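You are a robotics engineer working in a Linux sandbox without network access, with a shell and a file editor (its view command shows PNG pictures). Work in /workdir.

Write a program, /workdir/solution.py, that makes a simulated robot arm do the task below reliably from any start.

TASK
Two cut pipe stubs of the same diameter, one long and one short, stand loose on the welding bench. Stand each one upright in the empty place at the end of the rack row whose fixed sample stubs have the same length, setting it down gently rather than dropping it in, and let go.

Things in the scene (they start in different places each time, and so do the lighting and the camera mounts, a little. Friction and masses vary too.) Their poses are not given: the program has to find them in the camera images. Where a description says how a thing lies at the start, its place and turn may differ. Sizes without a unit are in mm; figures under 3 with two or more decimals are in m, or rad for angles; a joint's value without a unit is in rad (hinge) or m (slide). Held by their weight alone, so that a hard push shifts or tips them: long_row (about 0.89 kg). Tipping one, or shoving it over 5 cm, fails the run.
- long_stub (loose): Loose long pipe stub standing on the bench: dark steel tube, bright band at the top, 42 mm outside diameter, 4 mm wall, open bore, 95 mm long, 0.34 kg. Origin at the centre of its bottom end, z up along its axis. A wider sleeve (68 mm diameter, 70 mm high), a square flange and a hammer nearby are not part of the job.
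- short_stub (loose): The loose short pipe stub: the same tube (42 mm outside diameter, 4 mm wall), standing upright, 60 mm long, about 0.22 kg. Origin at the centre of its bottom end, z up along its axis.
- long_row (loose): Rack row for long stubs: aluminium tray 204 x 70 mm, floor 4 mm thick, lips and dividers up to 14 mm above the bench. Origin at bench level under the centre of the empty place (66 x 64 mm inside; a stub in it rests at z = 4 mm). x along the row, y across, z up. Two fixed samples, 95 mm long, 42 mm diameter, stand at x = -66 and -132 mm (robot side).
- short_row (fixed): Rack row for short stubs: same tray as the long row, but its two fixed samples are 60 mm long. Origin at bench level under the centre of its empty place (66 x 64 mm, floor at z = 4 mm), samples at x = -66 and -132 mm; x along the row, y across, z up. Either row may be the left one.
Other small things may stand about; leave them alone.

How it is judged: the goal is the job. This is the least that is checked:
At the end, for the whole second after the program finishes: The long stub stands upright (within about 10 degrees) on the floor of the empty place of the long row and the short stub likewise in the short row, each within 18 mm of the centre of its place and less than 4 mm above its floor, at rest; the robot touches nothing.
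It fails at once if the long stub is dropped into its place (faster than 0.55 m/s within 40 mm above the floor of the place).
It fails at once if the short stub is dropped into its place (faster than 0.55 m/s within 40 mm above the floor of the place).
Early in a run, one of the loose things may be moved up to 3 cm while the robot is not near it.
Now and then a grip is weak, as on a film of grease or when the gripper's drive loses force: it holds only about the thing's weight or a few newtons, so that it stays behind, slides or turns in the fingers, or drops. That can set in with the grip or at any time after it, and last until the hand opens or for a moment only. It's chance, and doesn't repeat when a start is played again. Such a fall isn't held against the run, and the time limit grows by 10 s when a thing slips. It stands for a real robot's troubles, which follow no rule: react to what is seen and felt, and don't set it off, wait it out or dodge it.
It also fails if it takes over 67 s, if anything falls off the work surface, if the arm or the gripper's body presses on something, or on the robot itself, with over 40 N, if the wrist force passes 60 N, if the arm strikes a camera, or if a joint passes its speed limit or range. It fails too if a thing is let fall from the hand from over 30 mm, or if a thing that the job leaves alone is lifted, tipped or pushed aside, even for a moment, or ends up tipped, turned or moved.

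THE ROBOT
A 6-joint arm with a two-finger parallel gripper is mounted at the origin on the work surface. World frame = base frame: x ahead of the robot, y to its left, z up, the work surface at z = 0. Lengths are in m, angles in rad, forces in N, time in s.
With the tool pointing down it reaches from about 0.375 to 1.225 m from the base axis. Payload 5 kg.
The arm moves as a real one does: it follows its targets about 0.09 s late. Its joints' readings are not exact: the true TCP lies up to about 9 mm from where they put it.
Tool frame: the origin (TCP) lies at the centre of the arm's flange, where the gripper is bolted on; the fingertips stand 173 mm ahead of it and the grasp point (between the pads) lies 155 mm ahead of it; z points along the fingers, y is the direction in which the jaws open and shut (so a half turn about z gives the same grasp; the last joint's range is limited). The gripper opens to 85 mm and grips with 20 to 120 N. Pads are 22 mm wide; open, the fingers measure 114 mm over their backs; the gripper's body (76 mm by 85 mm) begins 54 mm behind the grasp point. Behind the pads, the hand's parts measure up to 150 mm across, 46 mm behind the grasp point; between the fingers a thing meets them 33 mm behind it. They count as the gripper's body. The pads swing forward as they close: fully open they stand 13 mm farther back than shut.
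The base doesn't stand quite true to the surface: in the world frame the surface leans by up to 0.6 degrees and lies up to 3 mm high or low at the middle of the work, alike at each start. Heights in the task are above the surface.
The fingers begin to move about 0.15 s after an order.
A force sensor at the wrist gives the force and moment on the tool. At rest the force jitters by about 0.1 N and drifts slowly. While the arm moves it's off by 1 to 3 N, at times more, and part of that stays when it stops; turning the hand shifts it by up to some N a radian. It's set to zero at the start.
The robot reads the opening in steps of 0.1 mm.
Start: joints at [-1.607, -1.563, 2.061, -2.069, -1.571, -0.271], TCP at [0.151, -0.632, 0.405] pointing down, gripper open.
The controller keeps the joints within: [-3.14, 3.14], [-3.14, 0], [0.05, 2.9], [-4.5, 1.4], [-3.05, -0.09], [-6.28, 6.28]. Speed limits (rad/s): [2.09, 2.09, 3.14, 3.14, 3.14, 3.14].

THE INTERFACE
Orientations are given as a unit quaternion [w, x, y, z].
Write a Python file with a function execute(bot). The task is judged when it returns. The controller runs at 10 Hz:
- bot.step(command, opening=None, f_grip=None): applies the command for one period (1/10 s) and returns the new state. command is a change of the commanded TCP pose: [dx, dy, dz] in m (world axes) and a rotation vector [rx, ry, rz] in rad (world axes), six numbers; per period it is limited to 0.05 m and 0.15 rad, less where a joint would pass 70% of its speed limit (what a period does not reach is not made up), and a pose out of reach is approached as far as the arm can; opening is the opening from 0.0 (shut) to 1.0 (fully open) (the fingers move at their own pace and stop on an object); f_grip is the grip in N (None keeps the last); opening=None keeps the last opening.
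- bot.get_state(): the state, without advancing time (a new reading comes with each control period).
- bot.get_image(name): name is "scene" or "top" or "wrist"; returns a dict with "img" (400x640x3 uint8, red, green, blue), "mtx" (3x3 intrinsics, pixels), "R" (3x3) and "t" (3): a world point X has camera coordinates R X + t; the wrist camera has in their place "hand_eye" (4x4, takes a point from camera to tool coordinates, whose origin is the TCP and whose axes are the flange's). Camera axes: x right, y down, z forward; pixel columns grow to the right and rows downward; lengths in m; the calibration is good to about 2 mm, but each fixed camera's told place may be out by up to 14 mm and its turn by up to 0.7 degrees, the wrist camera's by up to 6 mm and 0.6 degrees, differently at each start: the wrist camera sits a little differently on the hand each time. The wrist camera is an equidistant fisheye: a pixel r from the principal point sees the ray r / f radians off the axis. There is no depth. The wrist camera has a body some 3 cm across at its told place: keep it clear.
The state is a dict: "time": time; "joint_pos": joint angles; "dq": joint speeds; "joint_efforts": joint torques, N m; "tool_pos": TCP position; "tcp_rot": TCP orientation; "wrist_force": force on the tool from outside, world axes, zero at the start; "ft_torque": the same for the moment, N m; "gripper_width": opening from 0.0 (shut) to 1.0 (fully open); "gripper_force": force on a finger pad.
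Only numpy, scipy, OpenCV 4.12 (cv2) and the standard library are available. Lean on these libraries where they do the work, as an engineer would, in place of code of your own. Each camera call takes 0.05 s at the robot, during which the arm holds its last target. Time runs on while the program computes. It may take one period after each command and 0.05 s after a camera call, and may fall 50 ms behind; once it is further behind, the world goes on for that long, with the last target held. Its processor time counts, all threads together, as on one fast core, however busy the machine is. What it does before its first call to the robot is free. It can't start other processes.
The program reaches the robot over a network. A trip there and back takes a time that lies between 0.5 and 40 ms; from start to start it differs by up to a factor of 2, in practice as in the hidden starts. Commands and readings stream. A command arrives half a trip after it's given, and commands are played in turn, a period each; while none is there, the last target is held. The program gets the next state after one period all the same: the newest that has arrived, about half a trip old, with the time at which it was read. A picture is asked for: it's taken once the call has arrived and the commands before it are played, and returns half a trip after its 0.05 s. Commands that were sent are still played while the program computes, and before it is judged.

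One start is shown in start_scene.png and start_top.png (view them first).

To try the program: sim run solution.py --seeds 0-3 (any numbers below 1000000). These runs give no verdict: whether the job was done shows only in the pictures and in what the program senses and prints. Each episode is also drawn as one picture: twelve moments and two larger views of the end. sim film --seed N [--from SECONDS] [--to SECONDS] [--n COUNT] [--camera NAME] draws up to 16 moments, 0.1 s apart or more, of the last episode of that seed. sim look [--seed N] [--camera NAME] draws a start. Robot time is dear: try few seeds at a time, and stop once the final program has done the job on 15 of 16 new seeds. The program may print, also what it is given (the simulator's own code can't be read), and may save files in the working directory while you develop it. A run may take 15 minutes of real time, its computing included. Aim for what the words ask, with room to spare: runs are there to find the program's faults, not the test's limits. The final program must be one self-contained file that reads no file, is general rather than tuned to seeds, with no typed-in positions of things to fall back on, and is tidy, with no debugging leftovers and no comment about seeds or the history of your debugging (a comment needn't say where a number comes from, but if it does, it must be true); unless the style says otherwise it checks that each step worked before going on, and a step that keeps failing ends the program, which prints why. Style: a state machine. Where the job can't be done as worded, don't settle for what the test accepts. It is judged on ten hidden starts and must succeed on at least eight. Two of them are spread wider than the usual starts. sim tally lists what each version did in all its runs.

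```bash
cd /workdir; ls -la; sim --help; sim run --help; sim film --help; sim look --help; nproc; python3 -V
```

View /workdir/start_scene.png

View /workdir/start_top.png

```text
total 668
drwxr-xr-x  3 agent agent   4096 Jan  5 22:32 .
drwxr-xr-x 23 root  root    4096 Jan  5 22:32 ..
drwxr-xr-x  2 agent agent   4096 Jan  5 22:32 pics
-rw-r--r--  1 agent agent 352712 Jan  1  1970 start_scene.png
-rw-r--r--  1 agent agent 313011 Jan  1  1970 start_top.png
usage: sim [-h] {run,look,film,tally} ...

positional arguments:
  {run,look,film,tally}

options:
  -h, --help            show this help message and exit
usage: sim run [-h] [--seeds SEEDS] [--film] program

positional arguments:
  program

options:
  -h, --help     show this help message and exit
  --seeds SEEDS
  --film
usage: sim film [-h] [--seed SEED] [--from START] [--to STOP] [--n N]
                [--camera CAMERA]

options:
  -h, --help       show this help message and exit
  --seed SEED
  --from START
  --to STOP
  --n N
  --camera CAMERA
usage: sim look [-h] [--seed SEED] [--camera CAMERA]

options:
  -h, --help       show this help message and exit
  --seed SEED
  --camera CAMERA
4
Python 3.13.15
```

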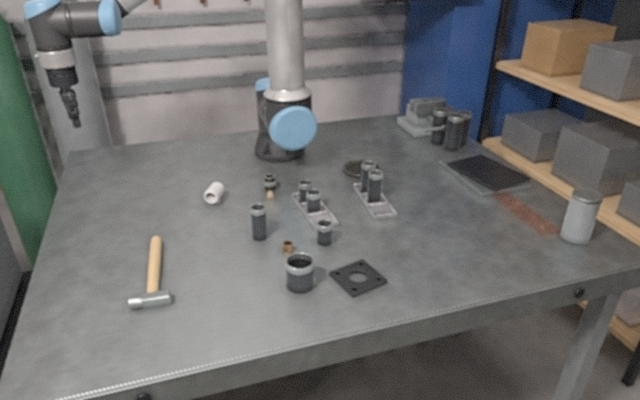

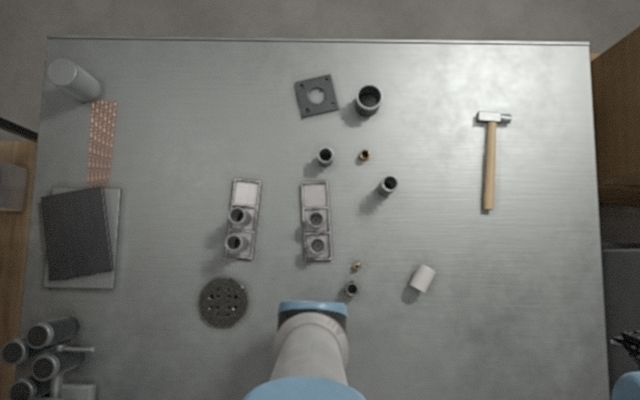

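```bash
cd /workdir; for s in 1 2 3 4 5 6; do sim look --seed $s --camera top; done; sim look --seed 1 --camera wrist; sim look --seed 1;  ls pics; sim tally
```

```text
picture: /workdir/pics/look_1.png
picture: /workdir/pics/look_2.png
picture: /workdir/pics/look_3.png
picture: /workdir/pics/look_4.png
picture: /workdir/pics/look_5.png
picture: /workdir/pics/look_6.png
picture: /workdir/pics/look_7.png
picture: /workdir/pics/look_8.png
look_1.png
look_2.png
look_3.png
look_4.png
look_5.png
look_6.png
look_7.png
look_8.png
no runs yet
```

```bash
cd /workdir; python3 -c "
import cv2,numpy as np
I=[cv2.imread(f'pics/look_{i}.png') for i in range(1,9)]
print([i.shape for i in I])
cv2.imwrite('m.png',np.vstack([np.hstack(I[i:i+2]) for i in (0,2,4)]))
"
```

View /workdir/m.png

View /workdir/pics/look_7.png

```text
[(400, 640, 3), (400, 640, 3), (400, 640, 3), (400, 640, 3), (400, 640, 3), (400, 640, 3), (400, 640, 3), (400, 640, 3)]
```

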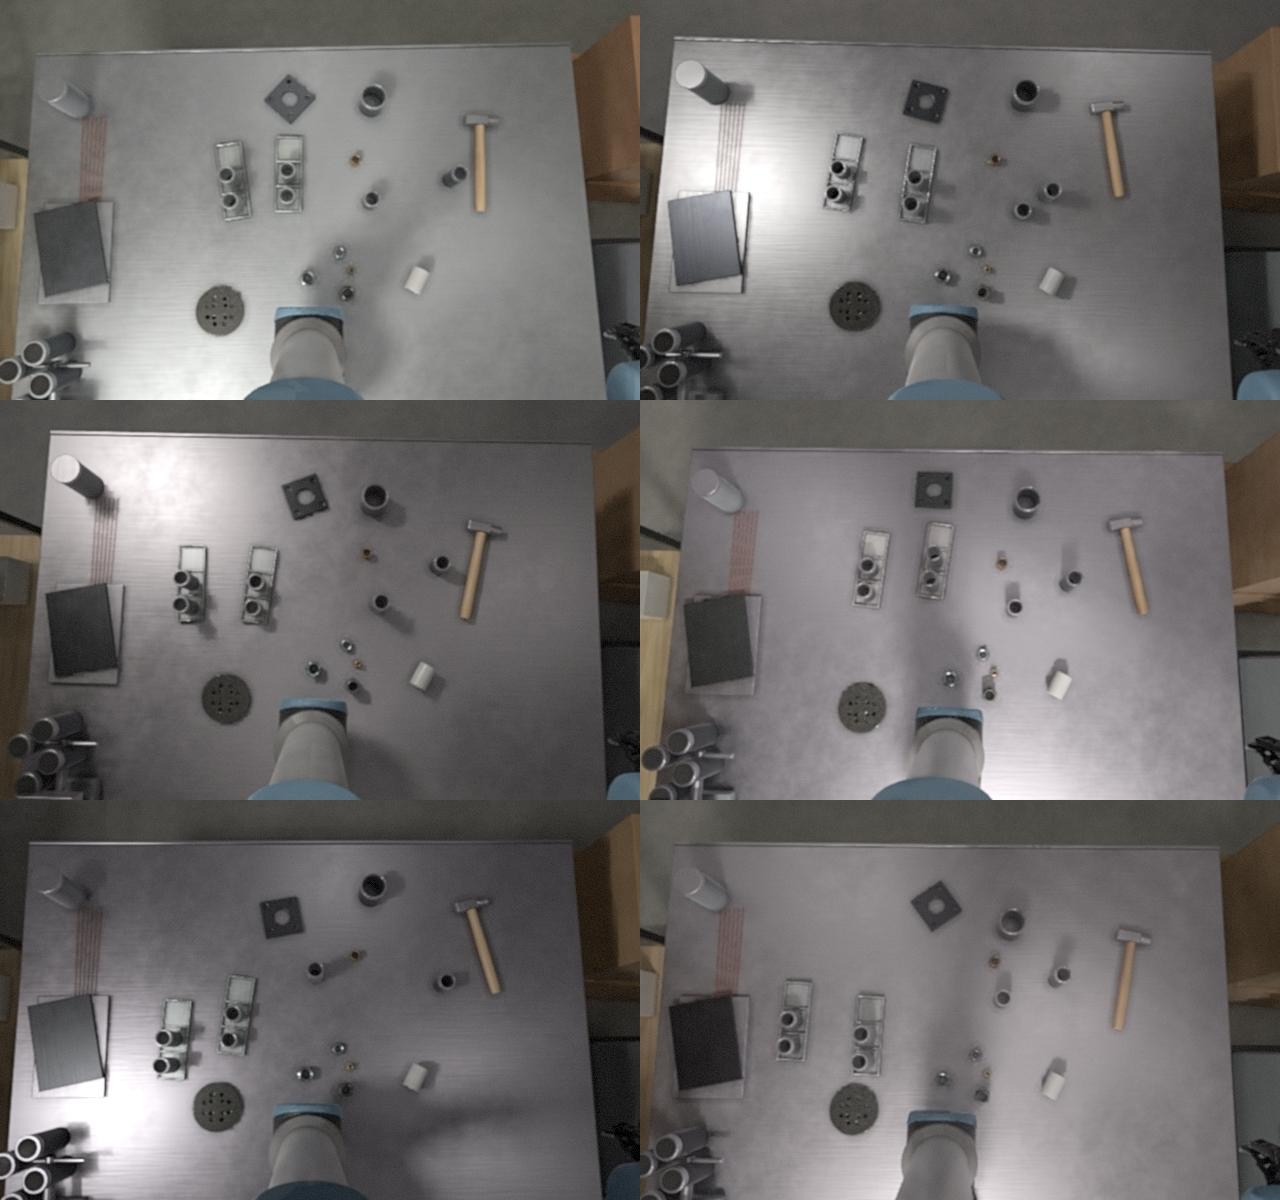

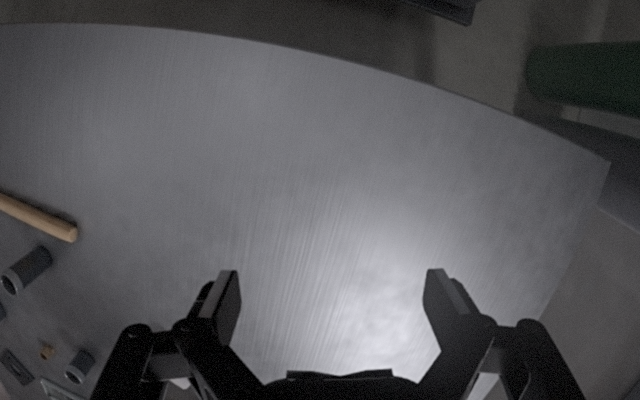

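```bash
cd /workdir; mkdir -p data; cat > dump.py <<'E'
import pickle, numpy as np, time, os
def execute(bot):
    s=bot.get_state(); print(s)
    d={n:bot.get_image(n) for n in ("scene","top","wrist")}
    for n in d: print(n,{k:np.round(v,4).tolist() for k,v in d[n].items() if k!='img'})
    print(os.getcwd())
    pickle.dump((s,d),open('data/dump_%d.pkl'%time.time_ns(),'wb'))
E
sim run dump.py --seeds 0; ls data pics
```

```text
seed 0: ran (1.52 s)
  peaks (forces smoothed over 0.04 s; joint_speed as a share of its limit): {'wrist_N': 0.03, 'joint_speed': 0.0}
  printed:
    {'time': 0.0, 'joint_pos': array([-1.60701243, -1.56330665,  2.06122358, -2.06879536, -1.57079926,
           -0.27103208]), 'dq': array([ 1.08733989e-03, -4.25021230e-04, -2.29804345e-03, -4.45865832e-04,
           -1.40975654e-03, -5.50127402e-05]), 'joint_efforts': array([ 1.03938439e-02, -4.27655909e+01, -4.12660118e+01, -4.15601847e+00,
           -1.12311957e-02,  2.36337857e-02]), 'tool_pos': array([ 0.15120948, -0.63215904,  0.4047351 ]), 'tcp_rot': array([ 3.39986717e-05,  7.85068154e-01, -6.19409389e-01,  2.30611295e-05]), 'wrist_force': array([0., 0., 0.]), 'ft_torque': array([-3.15423371e-05, -4.43810760e-04,  2.68465744e-04]), 'gripper_force': 0.0, 'gripper_width': 0.9995081967213115}
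    scene {'mtx': [[489.6965, 0.0, 317.0425], [0.0, 489.6965, 208.1644], [0.0, 0.0, 1.0]], 'R': [[0.299, 0.9542, 0.0069], [0.4863, -0.1462, -0.8615], [-0.8211, 0.2609, -0.5077]], 't': [-0.1265, -0.2109, 1.8302]}
    top {'mtx': [[450.8894, 0.0, 320.2755], [0.0, 450.8894, 199.4283], [0.0, 0.0, 1.0]], 'R': [[-0.013, -0.9999, 0.0043], [-0.9916, 0.0124, -0.1291], [0.129, -0.0059, -0.9916]], 't': [-0.0379, 0.5251, 1.114]}
    wrist {'mtx': [[338.8426, 0.0, 320.8175], [0.0, 338.8426, 198.7987], [0.0, 0.0, 1.0]], 'hand_eye': [[0.0003, -0.9451, -0.3268, 0.0848], [1.0, 0.0002, 0.0003, -0.0076], [-0.0003, -0.3268, 0.9451, 0.0312], [0.0, 0.0, 0.0, 1.0]]}
    /workdir
1 run
data:
dump_1799188480126330594.pkl

pics:
look_1.png
look_2.png
look_3.png
look_4.png
look_5.png
look_6.png
look_7.png
look_8.png
```

```bash
cd /workdir; cat > survey.py <<'E'
import pickle, numpy as np, time, os
from scipy.spatial.transform import Rotation as Rot
def rot(s): w,x,y,z=s['tcp_rot']; return Rot.from_quat([x,y,z,w])
def execute(bot):
    s=bot.get_state(); P=[s['tool_pos'].copy(),rot(s)]
    out=[]
    def snap(names):
        for n in names:
            im=bot.get_image(n); out.append((n,im,bot.get_state()))
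    def move(p,yaw,T):
        R=Rot.from_euler('z',yaw)*Rot.from_euler('x',np.pi)
        d=np.r_[np.array(p)-P[0],(R*P[1].inv()).as_rotvec()]
        n=int(T*10); u=np.linspace(0,1,n+1); u=u*u*(3-2*u)
        for k in np.diff(u): s=bot.step(d*k)
        P[0]=np.array(p);P[1]=R
        for i in range(4):
            s=bot.step(np.zeros(6)); print(round(s['time'],2),np.round((s['tool_pos']-P[0])*1000,2),np.round(s['wrist_force'],2))
    snap(['scene','top','wrist'])
    move([.60,-.28,.43],0,2); snap(['wrist'])
    move([.60,-.1,.43],0,1); snap(['wrist'])
    move([.60,.08,.43],0,1); snap(['wrist'])
    move([.60,.26,.43],0,1); snap(['wrist','top','scene'])
    pickle.dump(out,open('data/surv_%d.pkl'%time.time_ns(),'wb'))
E
sim run survey.py --seeds 0; sim run survey.py --seeds 5-6 | grep -A1 seed; python3 -c "
import cv2,numpy as np,pickle,glob
for k,f in enumerate(sorted(glob.glob('data/surv*'))):
    I=[o[1]['img'][...,::-1] for o in pickle.load(open(f,'rb'))][3:]
    cv2.imwrite(f'm{k}.png',np.vstack([np.hstack(I[i:i+2]) for i in (0,2,4)]))
"
```

View /workdir/m0.png

View /workdir/m1.png

View /workdir/m2.png

```text
seed 0: ran (8.57 s)
  peaks (forces smoothed over 0.04 s; joint_speed as a share of its limit): {'wrist_N': 1.34, 'joint_speed': 0.35}
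  printed:
    2.31 [-0.66 -0.51 -0.03] [-2.13 -0.33  0.36]
    2.41 [ 0.  0. -0.] [-2.36 -1.26 -0.37]
    2.51 [ 0.02  0.02 -0.01] [-2.76 -1.29 -0.3 ]
    2.61 [ 0.01 -0.    0.  ] [-2.42 -1.31 -0.3 ]
    3.78 [-0.03 -0.99  0.04] [-2.48 -0.87  0.2 ]
    3.88 [-0.    0.    0.04] [-2.42 -1.42 -0.03]
    3.98 [0.   0.04 0.01] [-2.46 -1.45  0.  ]
    4.08 [-0.   -0.01  0.01] [-2.59 -1.46 -0.05]
    5.27 [-0.03 -1.02  0.02] [-2.09 -1.08 -0.01]
    5.37 [-0.02  0.    0.01] [-2.21 -1.16 -0.11]
    5.47 [0.01 0.02 0.03] [-2.45 -1.18 -0.11]
    5.57 [0.01 0.01 0.  ] [-2.52 -1.4  -0.11]
    6.74 [-0.02 -1.03  0.01] [-2.53 -0.48  0.06]
    6.84 [-0.01 -0.    0.01] [-2.62 -1.15 -0.12]
    6.94 [-0.01  0.03 -0.  ] [-2.64 -1.2  -0.18]
    7.04 [0. 0. 0.] [-2.61 -1.1  -0.08]
seed 0 drawn, picture: /workdir/pics/film_2_0.png
1 run
seed 5: ran (8.48 s)
  peaks (forces smoothed over 0.04 s; joint_speed as a share of its limit): {'wrist_N': 1.34, 'joint_speed': 0.35}
--
seed 6: ran (8.48 s)
  peaks (forces smoothed over 0.04 s; joint_speed as a share of its limit): {'wrist_N': 1.35, 'joint_speed': 0.35}
--
seed 5 drawn, picture: /workdir/pics/film_4_5.png
seed 6 drawn, picture: /workdir/pics/film_4_6.png
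2 run
```

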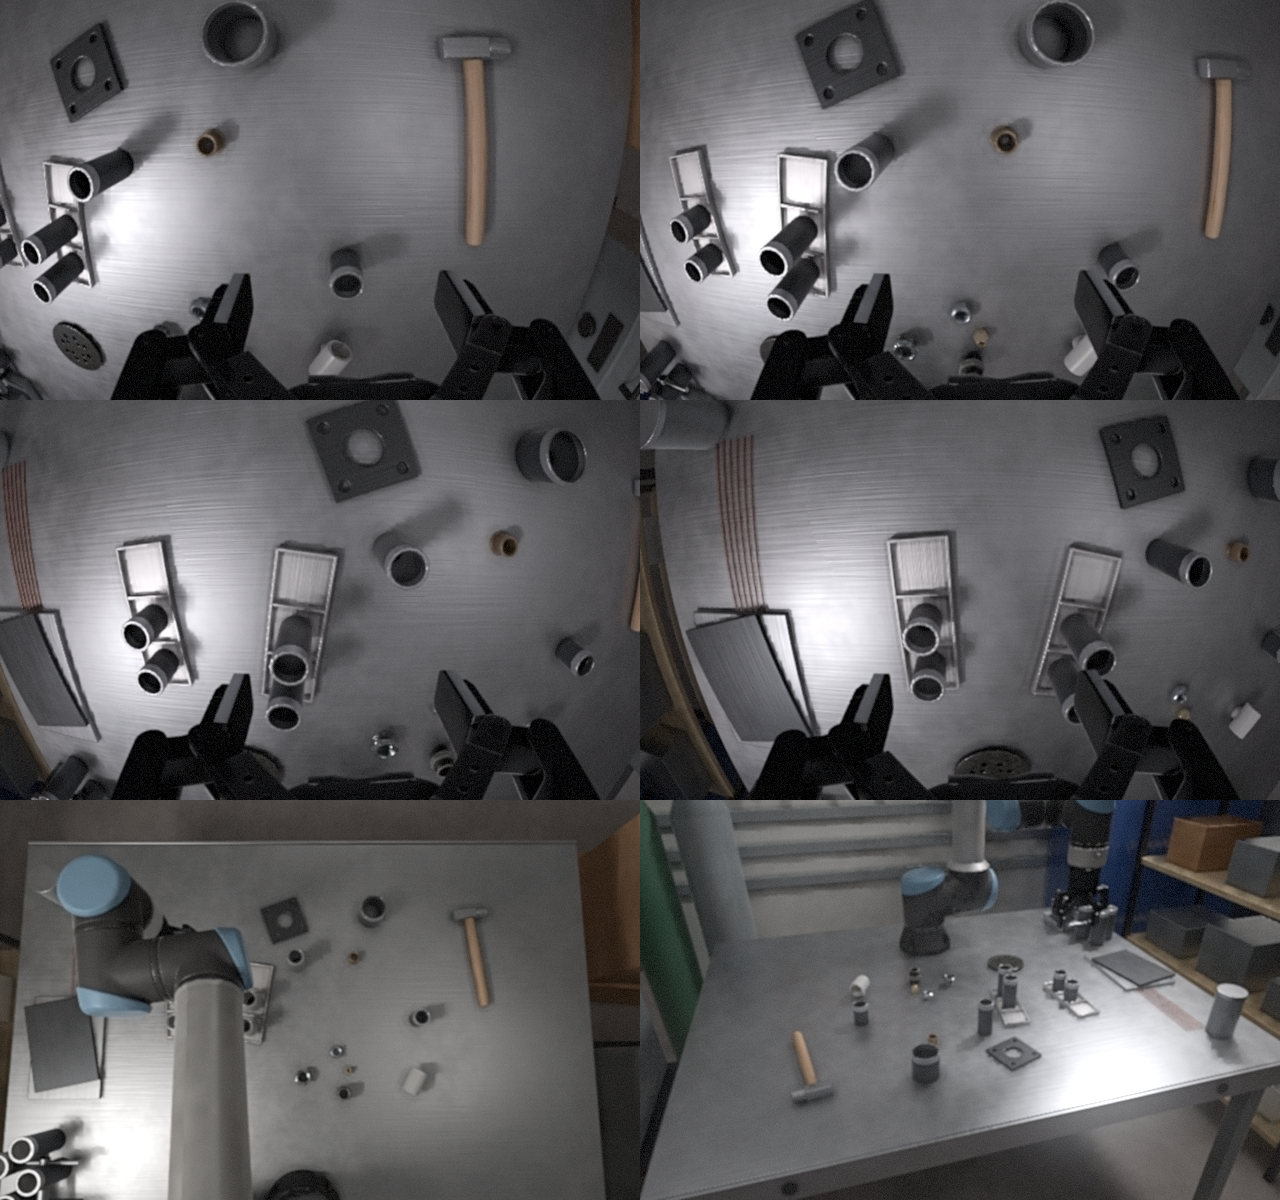

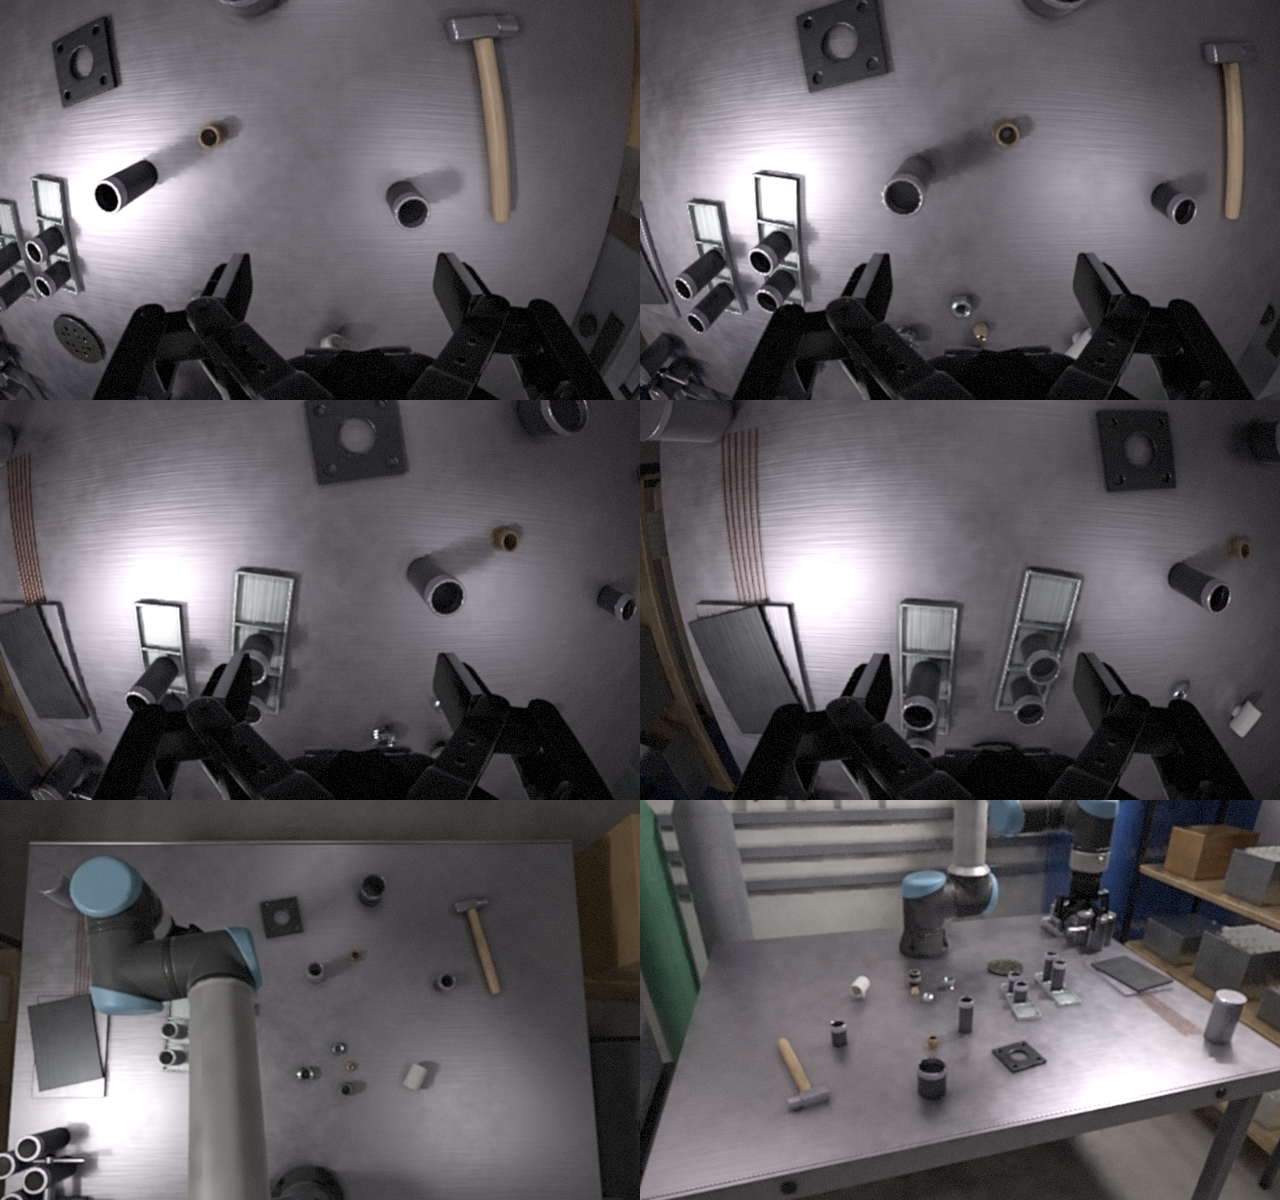

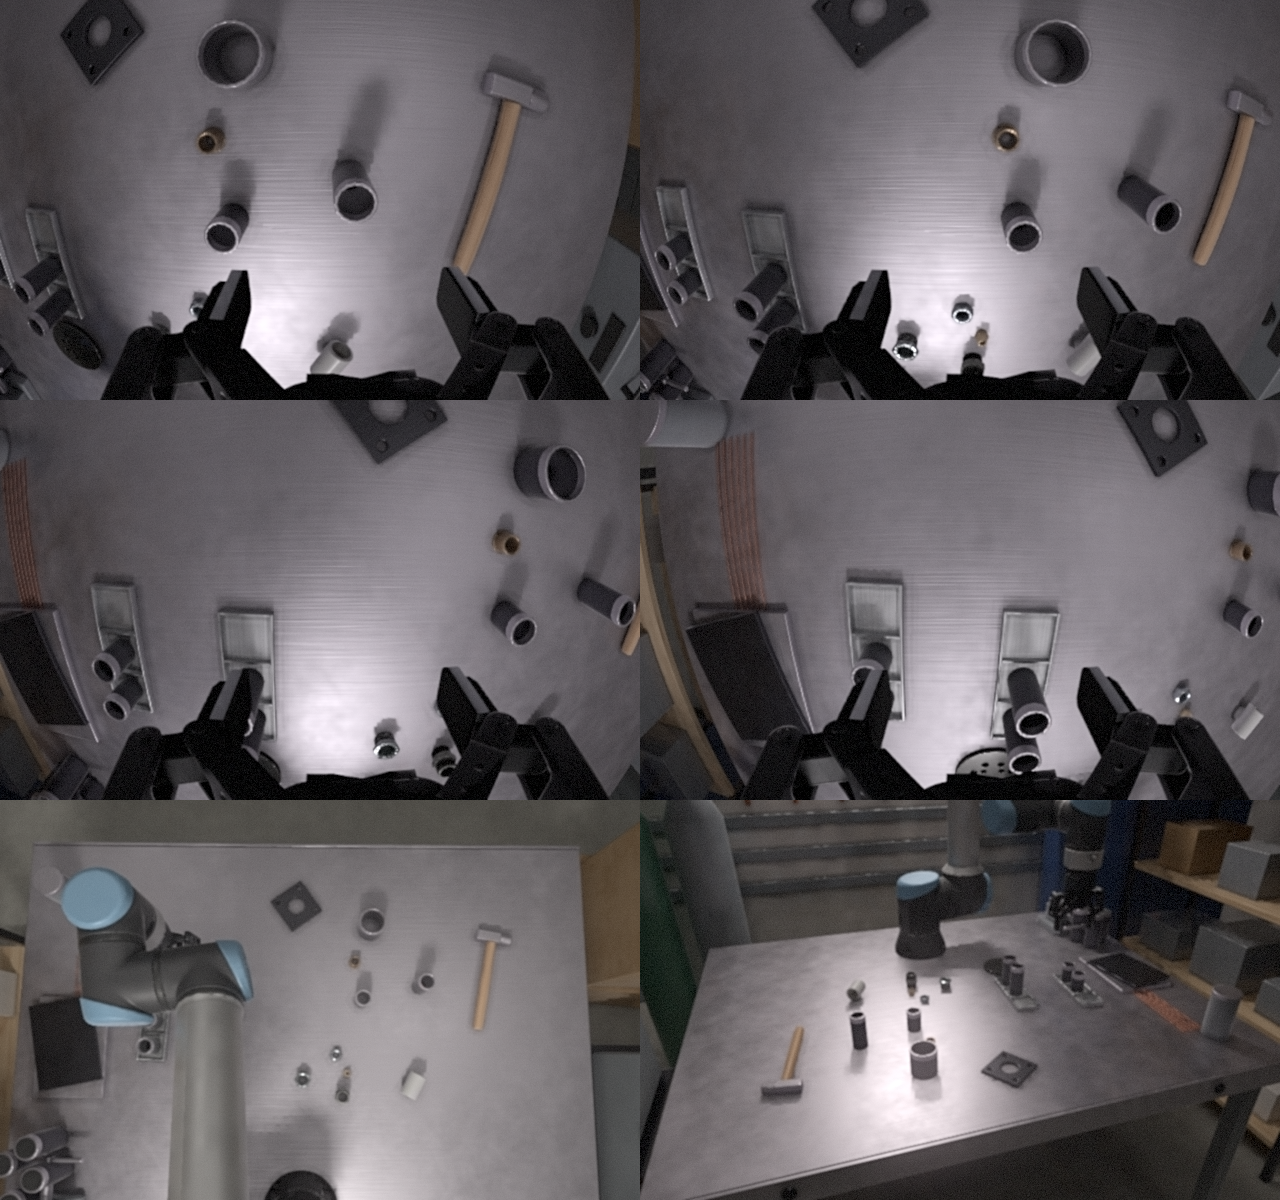

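```bash
cd /workdir; python3 -c "
import cv2,numpy as np,pickle,glob
C=[(0,860,165),(0,345,272),(0,403,562),(0,290,680),(0,1180,562),(1,905,188),(1,408,205),(1,1035,685),(1,125,187),(2,353,192),(2,1150,205),(2,1027,720)]
I=[cv2.resize(cv2.imread(f'm{k}.png')[y-50:y+50,x-50:x+50],None,fx=3.5,fy=3.5,interpolation=cv2.INTER_CUBIC) for k,x,y in C]
cv2.imwrite('m.png',np.vstack([np.hstack(I[i:i+4]) for i in (0,4,8)]))
for f in sorted(glob.glob('data/surv*')): print(np.round(pickle.load(open(f,'rb'))[3][1]['hand_eye'],4),pickle.load(open(f,'rb'))[3][1]['mtx'])
"
```

View /workdir/m.png

```text
[[ 3.000e-04 -9.451e-01 -3.268e-01  8.480e-02]
 [ 1.000e+00  2.000e-04  3.000e-04 -7.600e-03]
 [-3.000e-04 -3.268e-01  9.451e-01  3.120e-02]
 [ 0.000e+00  0.000e+00  0.000e+00  1.000e+00]] [[338.8426135    0.         320.81751143]
 [  0.         338.8426135  198.79871419]
 [  0.           0.           1.        ]]
[[ 3.000e-04 -9.451e-01 -3.268e-01  8.480e-02]
 [ 1.000e+00  2.000e-04  3.000e-04 -7.600e-03]
 [-3.000e-04 -3.268e-01  9.451e-01  3.120e-02]
 [ 0.000e+00  0.000e+00  0.000e+00  1.000e+00]] [[338.8426135    0.         320.81751143]
 [  0.         338.8426135  198.79871419]
 [  0.           0.           1.        ]]
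[[ 3.000e-04 -9.451e-01 -3.268e-01  8.480e-02]
 [ 1.000e+00  2.000e-04  3.000e-04 -7.600e-03]
 [-3.000e-04 -3.268e-01  9.451e-01  3.120e-02]
 [ 0.000e+00  0.000e+00  0.000e+00  1.000e+00]] [[338.8426135    0.         320.81751143]
 [  0.         338.8426135  198.79871419]
 [  0.           0.           1.        ]]
```

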